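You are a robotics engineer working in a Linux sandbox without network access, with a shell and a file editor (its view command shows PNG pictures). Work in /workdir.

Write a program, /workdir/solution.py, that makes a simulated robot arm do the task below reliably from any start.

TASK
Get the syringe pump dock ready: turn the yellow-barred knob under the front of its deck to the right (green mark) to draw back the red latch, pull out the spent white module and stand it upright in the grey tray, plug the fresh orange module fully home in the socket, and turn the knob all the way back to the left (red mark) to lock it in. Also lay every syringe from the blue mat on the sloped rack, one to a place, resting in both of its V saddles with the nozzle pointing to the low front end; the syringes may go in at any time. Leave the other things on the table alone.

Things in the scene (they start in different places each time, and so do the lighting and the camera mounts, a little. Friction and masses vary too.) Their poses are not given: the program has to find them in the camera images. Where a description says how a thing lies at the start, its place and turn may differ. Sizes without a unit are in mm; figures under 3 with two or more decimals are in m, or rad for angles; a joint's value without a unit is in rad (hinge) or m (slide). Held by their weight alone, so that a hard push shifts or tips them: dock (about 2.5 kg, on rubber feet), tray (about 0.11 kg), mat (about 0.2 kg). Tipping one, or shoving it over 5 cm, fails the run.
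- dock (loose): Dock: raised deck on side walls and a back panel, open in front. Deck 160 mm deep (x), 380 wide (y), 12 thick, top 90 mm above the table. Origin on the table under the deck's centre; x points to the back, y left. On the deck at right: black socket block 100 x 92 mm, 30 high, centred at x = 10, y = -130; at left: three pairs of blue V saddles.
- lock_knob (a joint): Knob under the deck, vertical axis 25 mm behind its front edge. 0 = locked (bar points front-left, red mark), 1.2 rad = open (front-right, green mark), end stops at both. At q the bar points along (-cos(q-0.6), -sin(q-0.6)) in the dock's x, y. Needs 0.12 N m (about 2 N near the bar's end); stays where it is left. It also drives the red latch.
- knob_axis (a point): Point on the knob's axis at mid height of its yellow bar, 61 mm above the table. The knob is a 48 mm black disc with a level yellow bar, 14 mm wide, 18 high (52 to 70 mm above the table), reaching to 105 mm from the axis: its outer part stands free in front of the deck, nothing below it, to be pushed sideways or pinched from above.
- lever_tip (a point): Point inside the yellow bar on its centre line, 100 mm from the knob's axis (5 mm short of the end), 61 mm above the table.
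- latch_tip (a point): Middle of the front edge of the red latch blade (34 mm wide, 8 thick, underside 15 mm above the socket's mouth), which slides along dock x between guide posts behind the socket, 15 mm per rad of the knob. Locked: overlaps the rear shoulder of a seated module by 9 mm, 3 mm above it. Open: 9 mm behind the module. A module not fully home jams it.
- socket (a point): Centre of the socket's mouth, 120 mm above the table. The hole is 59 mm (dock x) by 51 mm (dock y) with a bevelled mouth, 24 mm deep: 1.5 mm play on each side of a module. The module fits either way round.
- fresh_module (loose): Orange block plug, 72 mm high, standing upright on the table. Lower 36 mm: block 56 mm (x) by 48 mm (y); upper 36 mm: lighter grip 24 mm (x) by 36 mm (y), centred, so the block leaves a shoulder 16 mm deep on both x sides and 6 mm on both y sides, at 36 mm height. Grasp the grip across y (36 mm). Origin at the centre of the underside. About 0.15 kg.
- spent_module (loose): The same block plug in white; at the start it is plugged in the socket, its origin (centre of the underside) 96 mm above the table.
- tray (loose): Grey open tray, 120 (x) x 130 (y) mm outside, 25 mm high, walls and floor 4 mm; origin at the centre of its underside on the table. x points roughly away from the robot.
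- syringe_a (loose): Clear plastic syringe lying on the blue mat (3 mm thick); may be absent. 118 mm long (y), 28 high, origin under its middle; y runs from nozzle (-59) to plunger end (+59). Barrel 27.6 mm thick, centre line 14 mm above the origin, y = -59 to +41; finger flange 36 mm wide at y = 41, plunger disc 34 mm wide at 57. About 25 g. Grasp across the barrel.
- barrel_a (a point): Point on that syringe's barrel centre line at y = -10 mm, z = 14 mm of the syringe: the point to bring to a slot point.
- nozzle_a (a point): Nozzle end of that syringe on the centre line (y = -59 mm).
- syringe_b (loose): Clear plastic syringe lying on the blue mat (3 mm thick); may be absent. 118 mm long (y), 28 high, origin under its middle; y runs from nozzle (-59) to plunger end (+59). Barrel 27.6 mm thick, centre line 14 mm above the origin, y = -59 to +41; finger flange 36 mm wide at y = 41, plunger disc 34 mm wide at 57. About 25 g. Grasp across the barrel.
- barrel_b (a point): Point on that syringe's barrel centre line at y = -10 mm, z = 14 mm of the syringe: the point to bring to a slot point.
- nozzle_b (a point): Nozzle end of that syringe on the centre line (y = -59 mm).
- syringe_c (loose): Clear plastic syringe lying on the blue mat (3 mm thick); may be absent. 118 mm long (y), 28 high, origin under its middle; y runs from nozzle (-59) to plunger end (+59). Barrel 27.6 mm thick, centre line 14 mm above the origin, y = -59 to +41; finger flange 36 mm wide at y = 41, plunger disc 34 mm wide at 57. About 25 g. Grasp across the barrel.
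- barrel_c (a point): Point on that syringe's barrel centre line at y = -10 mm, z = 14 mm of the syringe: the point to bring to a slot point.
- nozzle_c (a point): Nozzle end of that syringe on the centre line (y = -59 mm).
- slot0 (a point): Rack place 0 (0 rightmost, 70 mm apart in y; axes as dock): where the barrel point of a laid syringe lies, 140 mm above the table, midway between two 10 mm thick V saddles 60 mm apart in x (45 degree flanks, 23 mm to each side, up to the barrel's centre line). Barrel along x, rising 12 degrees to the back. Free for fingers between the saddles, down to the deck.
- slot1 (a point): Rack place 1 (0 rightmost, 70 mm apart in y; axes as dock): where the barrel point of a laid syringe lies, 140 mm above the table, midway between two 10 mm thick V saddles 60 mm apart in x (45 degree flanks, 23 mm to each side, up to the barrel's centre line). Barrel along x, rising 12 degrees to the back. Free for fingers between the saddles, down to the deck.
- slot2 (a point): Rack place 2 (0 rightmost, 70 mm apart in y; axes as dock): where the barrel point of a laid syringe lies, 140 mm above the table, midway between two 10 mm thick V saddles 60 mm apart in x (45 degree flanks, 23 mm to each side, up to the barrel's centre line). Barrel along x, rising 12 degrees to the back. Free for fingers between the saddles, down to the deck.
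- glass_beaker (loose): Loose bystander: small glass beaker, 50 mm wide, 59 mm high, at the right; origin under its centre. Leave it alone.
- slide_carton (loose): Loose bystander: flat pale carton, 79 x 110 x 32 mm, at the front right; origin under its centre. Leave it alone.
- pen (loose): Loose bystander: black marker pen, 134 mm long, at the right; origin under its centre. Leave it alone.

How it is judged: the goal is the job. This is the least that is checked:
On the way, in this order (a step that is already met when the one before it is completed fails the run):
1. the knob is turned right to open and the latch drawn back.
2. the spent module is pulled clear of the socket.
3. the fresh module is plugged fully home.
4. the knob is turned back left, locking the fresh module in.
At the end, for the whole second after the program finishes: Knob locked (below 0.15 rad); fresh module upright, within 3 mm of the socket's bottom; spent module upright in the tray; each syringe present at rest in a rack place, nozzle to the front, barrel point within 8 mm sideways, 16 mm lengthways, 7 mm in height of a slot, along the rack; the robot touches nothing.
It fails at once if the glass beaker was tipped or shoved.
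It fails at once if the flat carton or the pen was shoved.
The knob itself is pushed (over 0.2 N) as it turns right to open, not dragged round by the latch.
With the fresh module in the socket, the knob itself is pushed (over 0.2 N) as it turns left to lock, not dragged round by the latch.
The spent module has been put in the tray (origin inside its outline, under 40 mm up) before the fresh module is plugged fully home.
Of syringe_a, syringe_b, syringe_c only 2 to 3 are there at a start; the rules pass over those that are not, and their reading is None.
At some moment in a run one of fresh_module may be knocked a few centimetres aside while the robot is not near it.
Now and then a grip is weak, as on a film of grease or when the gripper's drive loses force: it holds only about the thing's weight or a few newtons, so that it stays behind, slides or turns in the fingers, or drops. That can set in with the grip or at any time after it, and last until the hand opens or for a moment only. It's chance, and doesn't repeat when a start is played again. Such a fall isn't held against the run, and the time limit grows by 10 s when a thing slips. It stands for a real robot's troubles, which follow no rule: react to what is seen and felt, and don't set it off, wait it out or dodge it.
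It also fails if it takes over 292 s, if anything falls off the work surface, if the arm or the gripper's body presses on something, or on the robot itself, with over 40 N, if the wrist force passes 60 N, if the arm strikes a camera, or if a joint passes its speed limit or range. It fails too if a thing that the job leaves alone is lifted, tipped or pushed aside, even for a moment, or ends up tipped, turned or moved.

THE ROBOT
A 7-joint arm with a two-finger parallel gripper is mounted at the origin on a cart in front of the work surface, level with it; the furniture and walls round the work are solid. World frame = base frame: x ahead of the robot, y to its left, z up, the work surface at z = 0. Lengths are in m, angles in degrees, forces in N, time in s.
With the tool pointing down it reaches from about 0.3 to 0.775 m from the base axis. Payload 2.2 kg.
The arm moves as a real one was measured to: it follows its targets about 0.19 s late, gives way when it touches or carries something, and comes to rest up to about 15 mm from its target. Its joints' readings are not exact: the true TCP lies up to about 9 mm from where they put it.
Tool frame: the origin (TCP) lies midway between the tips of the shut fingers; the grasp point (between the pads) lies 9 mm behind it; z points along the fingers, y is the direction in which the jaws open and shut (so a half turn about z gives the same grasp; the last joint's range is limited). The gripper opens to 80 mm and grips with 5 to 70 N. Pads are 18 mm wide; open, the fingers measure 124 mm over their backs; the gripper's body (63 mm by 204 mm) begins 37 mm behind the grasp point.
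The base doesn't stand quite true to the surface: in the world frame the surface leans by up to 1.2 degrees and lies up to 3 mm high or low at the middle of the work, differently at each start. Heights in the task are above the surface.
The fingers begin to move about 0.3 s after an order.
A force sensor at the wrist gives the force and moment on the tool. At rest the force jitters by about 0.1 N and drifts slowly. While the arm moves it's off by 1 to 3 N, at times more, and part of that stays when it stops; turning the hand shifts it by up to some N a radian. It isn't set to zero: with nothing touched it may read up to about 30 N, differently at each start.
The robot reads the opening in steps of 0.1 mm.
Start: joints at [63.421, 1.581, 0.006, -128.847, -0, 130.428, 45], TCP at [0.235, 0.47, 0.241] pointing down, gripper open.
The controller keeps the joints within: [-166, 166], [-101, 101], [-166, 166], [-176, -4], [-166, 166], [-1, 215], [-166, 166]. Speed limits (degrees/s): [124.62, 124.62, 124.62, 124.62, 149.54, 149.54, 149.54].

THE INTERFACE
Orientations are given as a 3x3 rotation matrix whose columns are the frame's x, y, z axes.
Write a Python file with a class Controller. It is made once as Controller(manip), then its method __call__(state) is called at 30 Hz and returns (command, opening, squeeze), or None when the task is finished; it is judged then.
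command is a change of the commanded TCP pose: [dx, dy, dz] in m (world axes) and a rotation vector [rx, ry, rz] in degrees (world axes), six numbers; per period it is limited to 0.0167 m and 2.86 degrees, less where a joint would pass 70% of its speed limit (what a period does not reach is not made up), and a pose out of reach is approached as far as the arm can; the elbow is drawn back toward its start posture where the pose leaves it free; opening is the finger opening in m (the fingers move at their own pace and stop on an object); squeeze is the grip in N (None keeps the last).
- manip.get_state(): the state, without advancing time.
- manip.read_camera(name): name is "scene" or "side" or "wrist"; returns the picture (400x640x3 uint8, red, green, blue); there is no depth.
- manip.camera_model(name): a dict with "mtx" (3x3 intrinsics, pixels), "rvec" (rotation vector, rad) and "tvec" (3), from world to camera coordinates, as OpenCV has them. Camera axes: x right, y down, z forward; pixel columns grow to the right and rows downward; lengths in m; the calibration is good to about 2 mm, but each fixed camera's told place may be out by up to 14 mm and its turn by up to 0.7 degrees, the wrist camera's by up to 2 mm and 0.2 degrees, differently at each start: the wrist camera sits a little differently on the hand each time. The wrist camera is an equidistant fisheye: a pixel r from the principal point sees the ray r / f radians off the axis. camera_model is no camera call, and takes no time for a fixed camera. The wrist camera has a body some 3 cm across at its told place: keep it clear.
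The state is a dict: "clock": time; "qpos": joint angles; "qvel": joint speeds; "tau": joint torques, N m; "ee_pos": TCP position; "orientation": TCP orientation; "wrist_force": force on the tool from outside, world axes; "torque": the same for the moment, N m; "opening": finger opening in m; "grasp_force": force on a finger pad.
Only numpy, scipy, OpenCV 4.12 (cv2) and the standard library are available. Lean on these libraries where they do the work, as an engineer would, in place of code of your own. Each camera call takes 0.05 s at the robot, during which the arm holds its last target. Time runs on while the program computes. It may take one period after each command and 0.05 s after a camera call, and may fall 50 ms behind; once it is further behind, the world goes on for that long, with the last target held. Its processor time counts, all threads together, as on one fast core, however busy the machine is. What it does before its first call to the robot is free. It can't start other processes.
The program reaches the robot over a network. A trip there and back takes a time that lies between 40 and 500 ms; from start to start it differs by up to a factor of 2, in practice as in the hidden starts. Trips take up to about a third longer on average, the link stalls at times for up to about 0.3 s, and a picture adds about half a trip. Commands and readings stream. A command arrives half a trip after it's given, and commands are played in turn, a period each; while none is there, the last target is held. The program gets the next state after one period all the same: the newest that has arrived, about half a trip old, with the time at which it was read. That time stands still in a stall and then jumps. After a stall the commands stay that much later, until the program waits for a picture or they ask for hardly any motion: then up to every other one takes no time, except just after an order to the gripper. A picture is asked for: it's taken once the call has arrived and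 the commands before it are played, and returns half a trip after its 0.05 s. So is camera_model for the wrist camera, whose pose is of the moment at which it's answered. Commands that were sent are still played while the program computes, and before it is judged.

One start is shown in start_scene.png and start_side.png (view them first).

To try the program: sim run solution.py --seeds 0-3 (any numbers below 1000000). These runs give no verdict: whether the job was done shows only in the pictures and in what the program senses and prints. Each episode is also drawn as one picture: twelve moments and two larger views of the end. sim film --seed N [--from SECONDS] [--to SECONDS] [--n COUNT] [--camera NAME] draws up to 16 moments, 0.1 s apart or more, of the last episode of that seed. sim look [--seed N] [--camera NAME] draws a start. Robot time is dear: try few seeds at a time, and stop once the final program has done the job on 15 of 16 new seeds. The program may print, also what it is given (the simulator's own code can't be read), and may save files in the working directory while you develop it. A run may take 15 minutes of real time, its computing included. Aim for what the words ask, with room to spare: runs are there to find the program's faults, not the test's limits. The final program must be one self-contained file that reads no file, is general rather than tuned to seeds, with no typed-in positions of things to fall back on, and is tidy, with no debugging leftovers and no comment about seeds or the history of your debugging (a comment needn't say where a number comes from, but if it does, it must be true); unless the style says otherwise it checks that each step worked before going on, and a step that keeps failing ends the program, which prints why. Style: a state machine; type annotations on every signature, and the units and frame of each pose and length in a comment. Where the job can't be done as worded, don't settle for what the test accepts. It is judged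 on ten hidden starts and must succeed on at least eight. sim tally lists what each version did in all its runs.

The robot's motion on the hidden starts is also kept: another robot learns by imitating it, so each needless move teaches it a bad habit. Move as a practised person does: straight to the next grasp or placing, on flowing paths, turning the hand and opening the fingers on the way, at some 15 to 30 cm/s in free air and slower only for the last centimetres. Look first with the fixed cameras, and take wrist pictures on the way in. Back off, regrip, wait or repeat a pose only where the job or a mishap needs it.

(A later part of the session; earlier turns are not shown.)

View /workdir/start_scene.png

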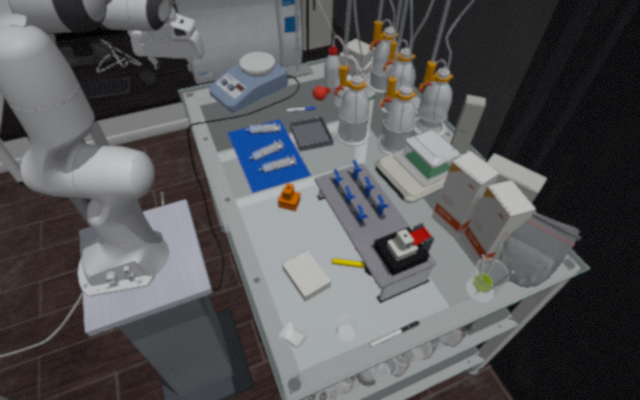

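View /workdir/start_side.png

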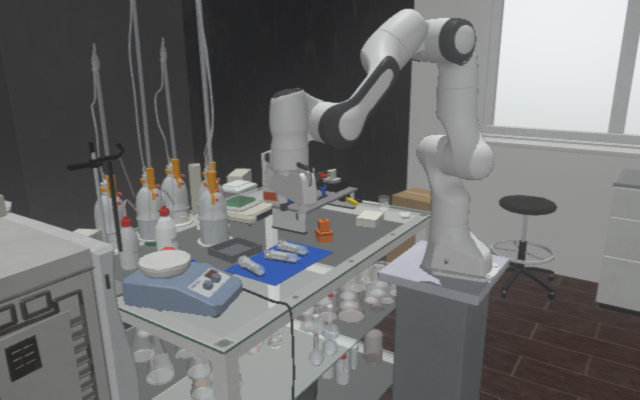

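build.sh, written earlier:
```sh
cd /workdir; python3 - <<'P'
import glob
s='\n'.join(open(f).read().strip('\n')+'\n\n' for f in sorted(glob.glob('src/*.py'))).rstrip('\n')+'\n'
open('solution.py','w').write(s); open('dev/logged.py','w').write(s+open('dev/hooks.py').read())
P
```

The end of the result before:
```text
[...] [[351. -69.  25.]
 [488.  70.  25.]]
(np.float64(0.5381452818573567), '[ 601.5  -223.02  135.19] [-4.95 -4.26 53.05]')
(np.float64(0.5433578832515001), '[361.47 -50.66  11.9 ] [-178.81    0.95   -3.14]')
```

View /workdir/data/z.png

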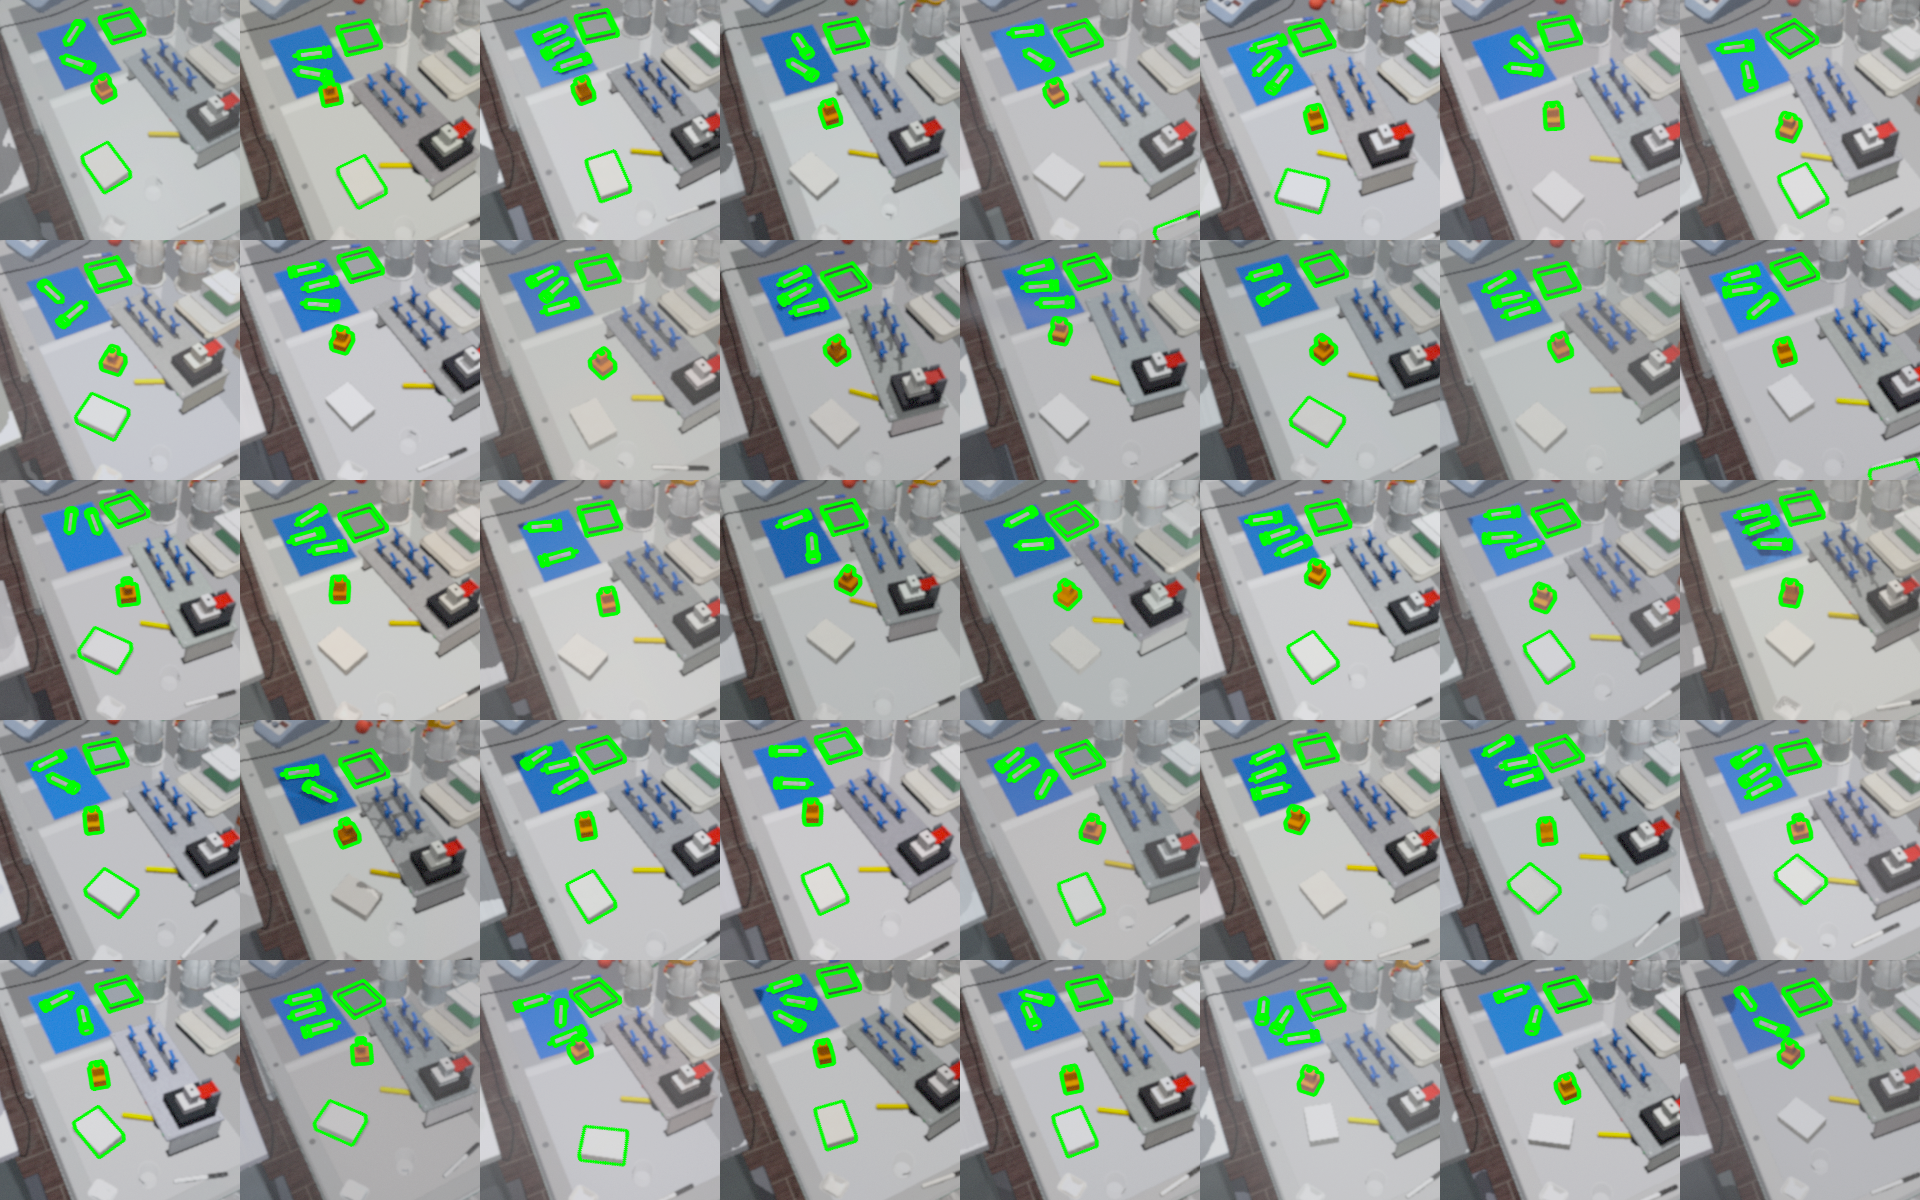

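```bash
cd /workdir && cat build.sh && wc -l src/* && cat src/00_head* src/10_geometry* src/20_shapes*
```

```bash
cd /workdir && cat src/30_vision* 
```

```bash
cd /workdir && cat src/35_finders* src/40_arm*
```

```bash
cd /workdir && cat src/50_world*
```

```bash
cd /workdir && head -c 29000 src/60_task.py
```

```bash
cd /workdir && tail -c +29001 src/60_task.py; cat dev/c.py; cat dev/hooks.py
```

```text
cd /workdir; python3 - <<'P'
import glob
s='\n'.join(open(f).read().strip('\n')+'\n\n' for f in sorted(glob.glob('src/*.py'))).rstrip('\n')+'\n'
open('solution.py','w').write(s); open('dev/logged.py','w').write(s+open('dev/hooks.py').read())
P
    36 src/00_head.py
   163 src/10_geometry.py
    82 src/20_shapes.py
   245 src/30_vision.py
    84 src/35_finders.py
   323 src/40_arm.py
   263 src/50_world.py
   728 src/60_task.py
  1924 total
"""Service the syringe pump dock: swap its module, lock it in, and lay the syringes on the rack.

Things are found by fitting the outlines of their known shapes to the pictures: roughly with the
scene camera, then with the wrist camera on the way in. A state machine (Controller) does the job;
each state is a generator that yields one command per period and returns the next state.

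Conventions: a Pose is a 4 x 4 matrix with its shift in m. An Aim is a target for the TCP in the
world frame: x, y, z in m, then yaw, pitch, roll in degrees, all zero for a hand that points down
with its camera away from the robot. A Path has rows of an Aim and a speed limit in m/s.
"""
from __future__ import annotations

from collections import Counter, deque
from collections.abc import Callable, Generator, Sequence
from dataclasses import dataclass, replace
from enum import Enum, auto
from functools import cached_property, lru_cache
from itertools import accumulate, product
from typing import Any, TypeVar

import cv2
import numpy as np
from numpy.linalg import inv
from numpy.typing import ArrayLike, NDArray
from scipy.interpolate import make_interp_spline
from scipy.ndimage import gaussian_filter1d, maximum_filter1d
from scipy.spatial.transform import Rotation

Array = NDArray[Any]
Pose = Aim = Path = NDArray[np.float64]
Command = tuple[Array, float, float]  # change of pose (m, degrees; world axes), opening (m), squeeze (N)
Result = TypeVar("Result")
Steps = Generator[Command, None, Result]

MM = 0.001  # m

# ------------------------------------------------------------------------------------ geometry

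def pose_of(position: Sequence[float] = (0, 0, 0), yaw: float = 0.0, pitch: float = 0.0,
            roll: float = 0.0) -> Pose:
    """Pose at a position (m), turned about z, then the new y, then the new x (degrees)."""
    pose = np.eye(4)
    pose[:3, :3] = Rotation.from_euler("ZYX", [yaw, pitch, roll], degrees=True).as_matrix()
    pose[:3, 3] = position
    return pose


def carry(pose: Pose, points: ArrayLike) -> Array:
    """Points (m) of the frame `pose`, expressed in that frame's parent."""
    return np.asarray(points, float) @ pose[:3, :3].T + pose[:3, 3]


def shifted(pose: Pose, offset: ArrayLike) -> Pose:
    """The pose moved by an offset (m) along its parent's axes."""
    moved = pose.copy()
    moved[:3, 3] += offset
    return moved


def spun(pose: Pose, yaw: float) -> Pose:
    """The pose turned where it is, by degrees about its parent's z axis."""
    return pose_of(pose[:3, 3], yaw) @ shifted(pose, -pose[:3, 3])


def levelled(pose: Pose) -> Pose:
    """The pose rolled about its x axis until its y axis is level and its z axis points up."""
    return pose_of(pose[:3, 3], heading(pose), -np.degrees(np.arcsin(np.clip(pose[2, 0], -1, 1))))


def heading(pose: Pose) -> float:
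    """Direction of the pose's x axis about its parent's z axis, degrees."""
    return float(np.degrees(np.arctan2(pose[1, 0], pose[0, 0])))


def lean(pose: Pose) -> float:
    """Angle between the pose's z axis and its parent's, degrees."""
    return float(np.degrees(np.arccos(np.clip(pose[2, 2], -1, 1))))


def twist_between(start: Pose, end: Pose) -> Array:
    """Shift (m) and rotation vector (rad) from one pose to another, in the axes of `start`."""
    step = inv(start) @ end
    return np.r_[step[:3, 3], Rotation.from_matrix(step[:3, :3]).as_rotvec()]


def twisted(pose: Pose, twist: Array) -> Pose:
    """The pose after a shift (m) and rotation vector (rad) in its own axes."""
    step = np.eye(4)
    step[:3, :3] = Rotation.from_rotvec(twist[3:]).as_matrix()
    step[:3, 3] = twist[:3]
    return pose @ step


def unit(vectors: Array) -> Array:
    """Vectors (last axis) scaled to length one."""
    return vectors / (np.linalg.norm(vectors, axis=-1, keepdims=True) + 1e-12)


class Tone(Enum):
    """How a part stands out from its background in a picture."""
    ORANGE = auto()
    YELLOW = auto()
    RED = auto()
    BLUE = auto()
    BLACK = auto()
    STRIPE = auto()  # a narrow black line across the z axis, which shows only when it faces the camera
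    PALE = auto()   # uncoloured and bright: the white module, the syringes
    RIM = auto()    # a thin pale plate, whose edges show against its own faces too
    GREY = auto()   # uncoloured, may be brighter or darker than its background
    UNSEEN = auto()  # only hides other parts


@dataclass(frozen=True)
class Part:
    """Convex prism: a counter-clockwise outline (m) in the x, y plane of `frame`, from z = -depth / 2
    to depth / 2 (m), grown all round by `rounding` (m). `frame` is given in its shape's frame."""
    outline: Array
    depth: float
    frame: Pose
    tone: Tone
    rounding: float = 0.0


def box(centre: Sequence[float], size: Sequence[float], tone: Tone = Tone.UNSEEN, rounding: float = 0.0,
        frame: Pose | None = None) -> Part:
    """Box with centre, size and edge radius in mm, in `frame` (default: the shape's own frame)."""
    core = (np.array(size) - 2 * rounding) * MM
    corners = np.array([[-1, -1], [1, -1], [1, 1], [-1, 1]]) * core[:2] / 2
    place = pose_of(np.multiply(centre, MM))
    return Part(corners, core[2], place if frame is None else frame @ place, tone, rounding * MM)


def rod(centre: Sequence[float], diameter: float, length: float, tone: Tone, along_x: bool = False,
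        stretch: float = 0.0) -> Part:
    """Cylinder along z (or x), centre and sizes in mm, shape's frame; `stretch` widens it along y."""
    angles = (np.arange(16) + 0.5) * np.pi / 8
    outline = np.c_[np.cos(angles), np.sin(angles)] * diameter / 2 * 1.01
    outline[:, 1] += np.sign(outline[:, 1]) * stretch / 2
    return Part(outline * MM, length * MM, pose_of(np.multiply(centre, MM), pitch=90.0 * along_x), tone)


class Shape:
    """A rigid union of convex parts, with points sampled along their edges (m, shape's frame)."""

    def __init__(self, parts: Sequence[Part], spacing: float) -> None:
        # Face planes (outward normal, offset in m) of every part, padded with repeats.
        self.planes = np.zeros((len(parts), max(len(part.outline) for part in parts) + 2, 4))
        samples, owners = [], []
        for index, part in enumerate(parts):
            count = len(part.outline)
            low, high = (carry(part.frame, np.c_[part.outline, np.full(count, side * part.depth / 2)])
                         for side in (-1, 1))
            up = part.frame[:3, 2]
            walls = unit(np.cross(np.roll(low, -1, 0) - low, up))
            normals = np.vstack([walls, -up, up])
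            offsets = (normals * np.vstack([low, low[0], high[0]])).sum(1)
            self.planes[index] = np.resize(np.c_[normals, offsets], self.planes.shape[1:])
            for i in range(count):
                j = (i + 1) % count
                for start, end, first, second in ((low[i], low[j], walls[i], -up),
                                                  (high[i], high[j], walls[i], up),
                                                  (low[j], high[j], walls[i], walls[j])):
                    steps = max(1, round(np.linalg.norm(end - start) / spacing))
                    for share in (np.arange(steps) + 0.5) / steps:
                        samples.append([start + share * (end - start), unit(end - start), first, second])
                        owners.append(index)
        self.points, self.tangents, self.first_normals, self.second_normals = np.moveaxis(samples, 1, 0)
        self.part_tones = np.array([part.tone.value for part in parts])
        self.tones = self.part_tones[owners]
        self.bounds = self.points.min(0), self.points.max(0)
        self.centre: Array = np.mean(self.bounds, 0)
        self.roundings = np.array([part.rounding for part in parts])[owners]

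    def crossings(self, eye: Array, points: Array) -> Array:
        """For each ray from `eye` through a point (m, shape's frame) and each part: where the ray
        enters the part, as a share of the way to the point; infinite if it misses."""
        normals, offsets = self.planes[..., :3], self.planes[..., 3]
        slope = ((points - eye) @ normals.reshape(-1, 3).T).reshape(-1, *offsets.shape)
        share = (offsets - normals @ eye) / np.where(slope == 0, 1e-12, slope)
        enter = np.where(slope < 0, share, -np.inf).max(2)
        leave = np.where(slope >= 0, share, np.inf).min(2)
        return np.where((enter < leave) & (leave > 0), enter, np.inf)

    def hides(self, eye: Array, points: Array) -> Array:
        """Which points the shape hides from `eye` (m, shape's frame)."""
        near, far = np.sort((np.array(self.bounds)[:, None] - eye) / (points - eye + 1e-12), 0)
        hidden = near.max(1) < np.minimum(far.min(1), 1)  # so far: by its bounding box
        if hidden.any():
            hidden[hidden] = self.crossings(eye, points[hidden]).min(1) < 0.99
        return hidden

    def distance(self, points: Array, horizon: float = 0.04) -> Array:
        """Lower bound on the distance (m) of points (shape's frame) from the shape, negative inside
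        it; `horizon` for points that are plainly farther than that."""
        result = np.full(len(points), horizon)
        near = ((points > self.bounds[0] - horizon) & (points < self.bounds[1] + horizon)).all(1)
        heights = points[near] @ self.planes[..., :3].reshape(-1, 3).T - self.planes[..., 3].ravel()
        result[near] = heights.reshape(-1, *self.planes.shape[:2]).max(2).min(1)
        return result
# -------------------------------------------------------------------------------------- things

# Dock frame: origin on the table under the deck's centre, x to the back, y left; m.
SEAT = pose_of((0.010, -0.130, 0.096))  # a module that is fully home
SOCKET_DEPTH = 0.024                    # m
KNOB_AXIS = (-0.055, -0.120, 0.0)
KNOB_OPEN = 1.2                         # rad; 0 is locked
DECK_FRONT, DECK_UNDERSIDE = -0.080, 0.078
# A syringe's frame here has its origin on the centre line, midway, and x from nozzle to plunger.
# Its barrel point is at x = -0.010 m. RACK_PLACES are the poses of laid syringes in the dock frame.
SLOTS = [pose_of((0.0, 0.070 * place, 0.140), pitch=-12.0) for place in range(3)]
RACK_PLACES = [slot @ pose_of((0.010, 0, 0)) for slot in SLOTS]
SYRINGE_ON_MAT = 0.017                  # m, centre line above the table
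TRAY_FLOOR = 0.004                      # m above the table


def bar_pose(angle: float) -> Pose:
    """The knob's bar in the dock frame at a knob angle (rad); the bar points along its -x."""
    return pose_of(KNOB_AXIS, np.degrees(angle - KNOB_OPEN / 2))


def dock_parts() -> list[Part]:
    """Deck, socket block, latch guides and saddles (mm, dock frame)."""
    parts = [box((0, 0, 84), (160, 380, 12), Tone.GREY, 2.5), box((10, -130, 105), (100, 92, 30), Tone.BLACK),
             box((63, -130, 141), (70, 35, 13))]
    parts += [box((65.5, -130 + side * 22, 121), (26, 8, 62), Tone.GREY, 1.5) for side in (-1, 1)]
    for slot, end in product(SLOTS, (-1, 1)):
        x, y, z = carry(slot, (0.030 * end, 0, -0.0195)) / MM
        parts.append(box((x - 5, y, (z + 91) / 2), (12, 15, z - 94), Tone.BLUE, 1.5))
        for side in (-1, 1):
            flank = slot @ pose_of((0.030 * end, 0, -0.0195), roll=-45.0 * side)
            parts.append(box((0, 2.5 * side, 14.2), (10, 6, 26), Tone.BLUE, 1.5, flank))
    return parts


def module_shape(tone: Tone) -> Shape:
    """Block, grip and the black dot on top (mm, module frame). The white module hardly stands out
    from the table, so it also gets the black band round its block and the grooves in its grip."""
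    parts = [box((0, 0, 18), (56, 48, 36), tone, 1.6), box((0, 0, 51), (24, 36, 42), tone, 1.6),
             rod((0, 0, 72.6), 7.2, 0.4, Tone.BLACK)]
    for side in (-1, 1) if tone is Tone.PALE else ():
        parts += [box((28.2 * side, 0, 28.2), (0.3, 46, 2.5), Tone.STRIPE),
                  box((0, 24.2 * side, 28.2), (54, 0.3, 2.5), Tone.STRIPE)]
        parts += [box((0, 18.2 * side, height), (20, 0.3, 1.7), Tone.STRIPE) for height in (50.3, 57.3, 64.3)]
    return Shape(parts, 0.003)


@lru_cache(maxsize=None)
def gripper_shape(opening: int, body_start: int = 46) -> Shape:
    """Wrist, gripper body and fingers at an opening (mm, tool frame). The body begins `body_start`
    mm behind the TCP; its edge is rounded, so it hides less from the camera than it can hit."""
    parts = [box((0, 0, -(body_start + 120) / 2), (63, 204, 120 - body_start)), box((0, 0, -215), (105, 105, 190))]
    for side in (-1, 1):
        parts += [box((0, side * (opening / 2 + 6), -10), (21, 15, 22)),
                  box((0, side * (opening / 2 + 13), -33), (24, 24, 26))]
    return Shape(parts, 0.018)


DOCK = Shape(dock_parts(), 0.007)
BAR = Shape([box((-52.5, 0, 61), (105, 14, 18), Tone.YELLOW, 5.0)], 0.004)
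FRESH = module_shape(Tone.ORANGE)
SPENT = module_shape(Tone.PALE)
TRAY = Shape([box((side * 58, 0, 13.5), (4, 130, 23), Tone.GREY) for side in (-1, 1)]
             + [box((0, side * 63, 13.5), (120, 4, 23), Tone.GREY) for side in (-1, 1)], 0.006)
CARTON = Shape([box((0, 0, 16), (79, 110, 32), Tone.PALE)], 0.006)
SYRINGE = Shape([rod((-2, 0, 0), 26.3, 84, Tone.PALE, True), rod((-51.5, 0, 0), 3.6, 15, Tone.PALE, True),
                 rod((41, 0, 0), 26.8, 2.2, Tone.RIM, True, 9.2), rod((57, 0, 0), 26.2, 2.2, Tone.RIM, True, 6.8),
                 box((49, 0, 0), (13.6, 22.3, 2), Tone.PALE), box((49, 0, 0), (13.6, 2, 22.3), Tone.PALE)], 0.003)

# Coarse solids for keeping clear (mm, each in its thing's frame).
DOCK_HULL = Shape([box((0, 0, 84), (160, 380, 12)), box((0, 186, 39), (160, 8, 78)),
                   box((0, -142, 39), (160, 96, 78)), box((10, -130, 105), (100, 92, 30)),
                   box((72, -130, 121), (52, 54, 62)), box((-30, 70, 113), (14, 188, 46)),
                   box((28, 70, 119), (14, 188, 58))], 0.05)
LATCH_SWEEP = Shape([box((63, -130, 141), (76, 36, 16))], 0.1)
DECK = Shape([box((0, 0, 84), (160, 380, 12))], 0.1)
SYRINGE_HULL = Shape([box((-9, 0, 0), (100, 28, 28)), box((49, 0, 0), (20, 37, 30))], 0.015)
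MODULE_HULL = Shape([box((0, 0, 18), (56, 48, 36)), box((0, 0, 54), (24, 36, 36))], 0.015)
TABLE_HULL = Shape([box((0, 0, -56), (2000, 2000, 100))], 1.0)  # a little low: fingers may come close
# Tall glassware stands behind the tray; the hand stays out of that space.
BEHIND_TRAY = Shape([box((165, -25, 175), (200, 250, 350))], 1.0)
```

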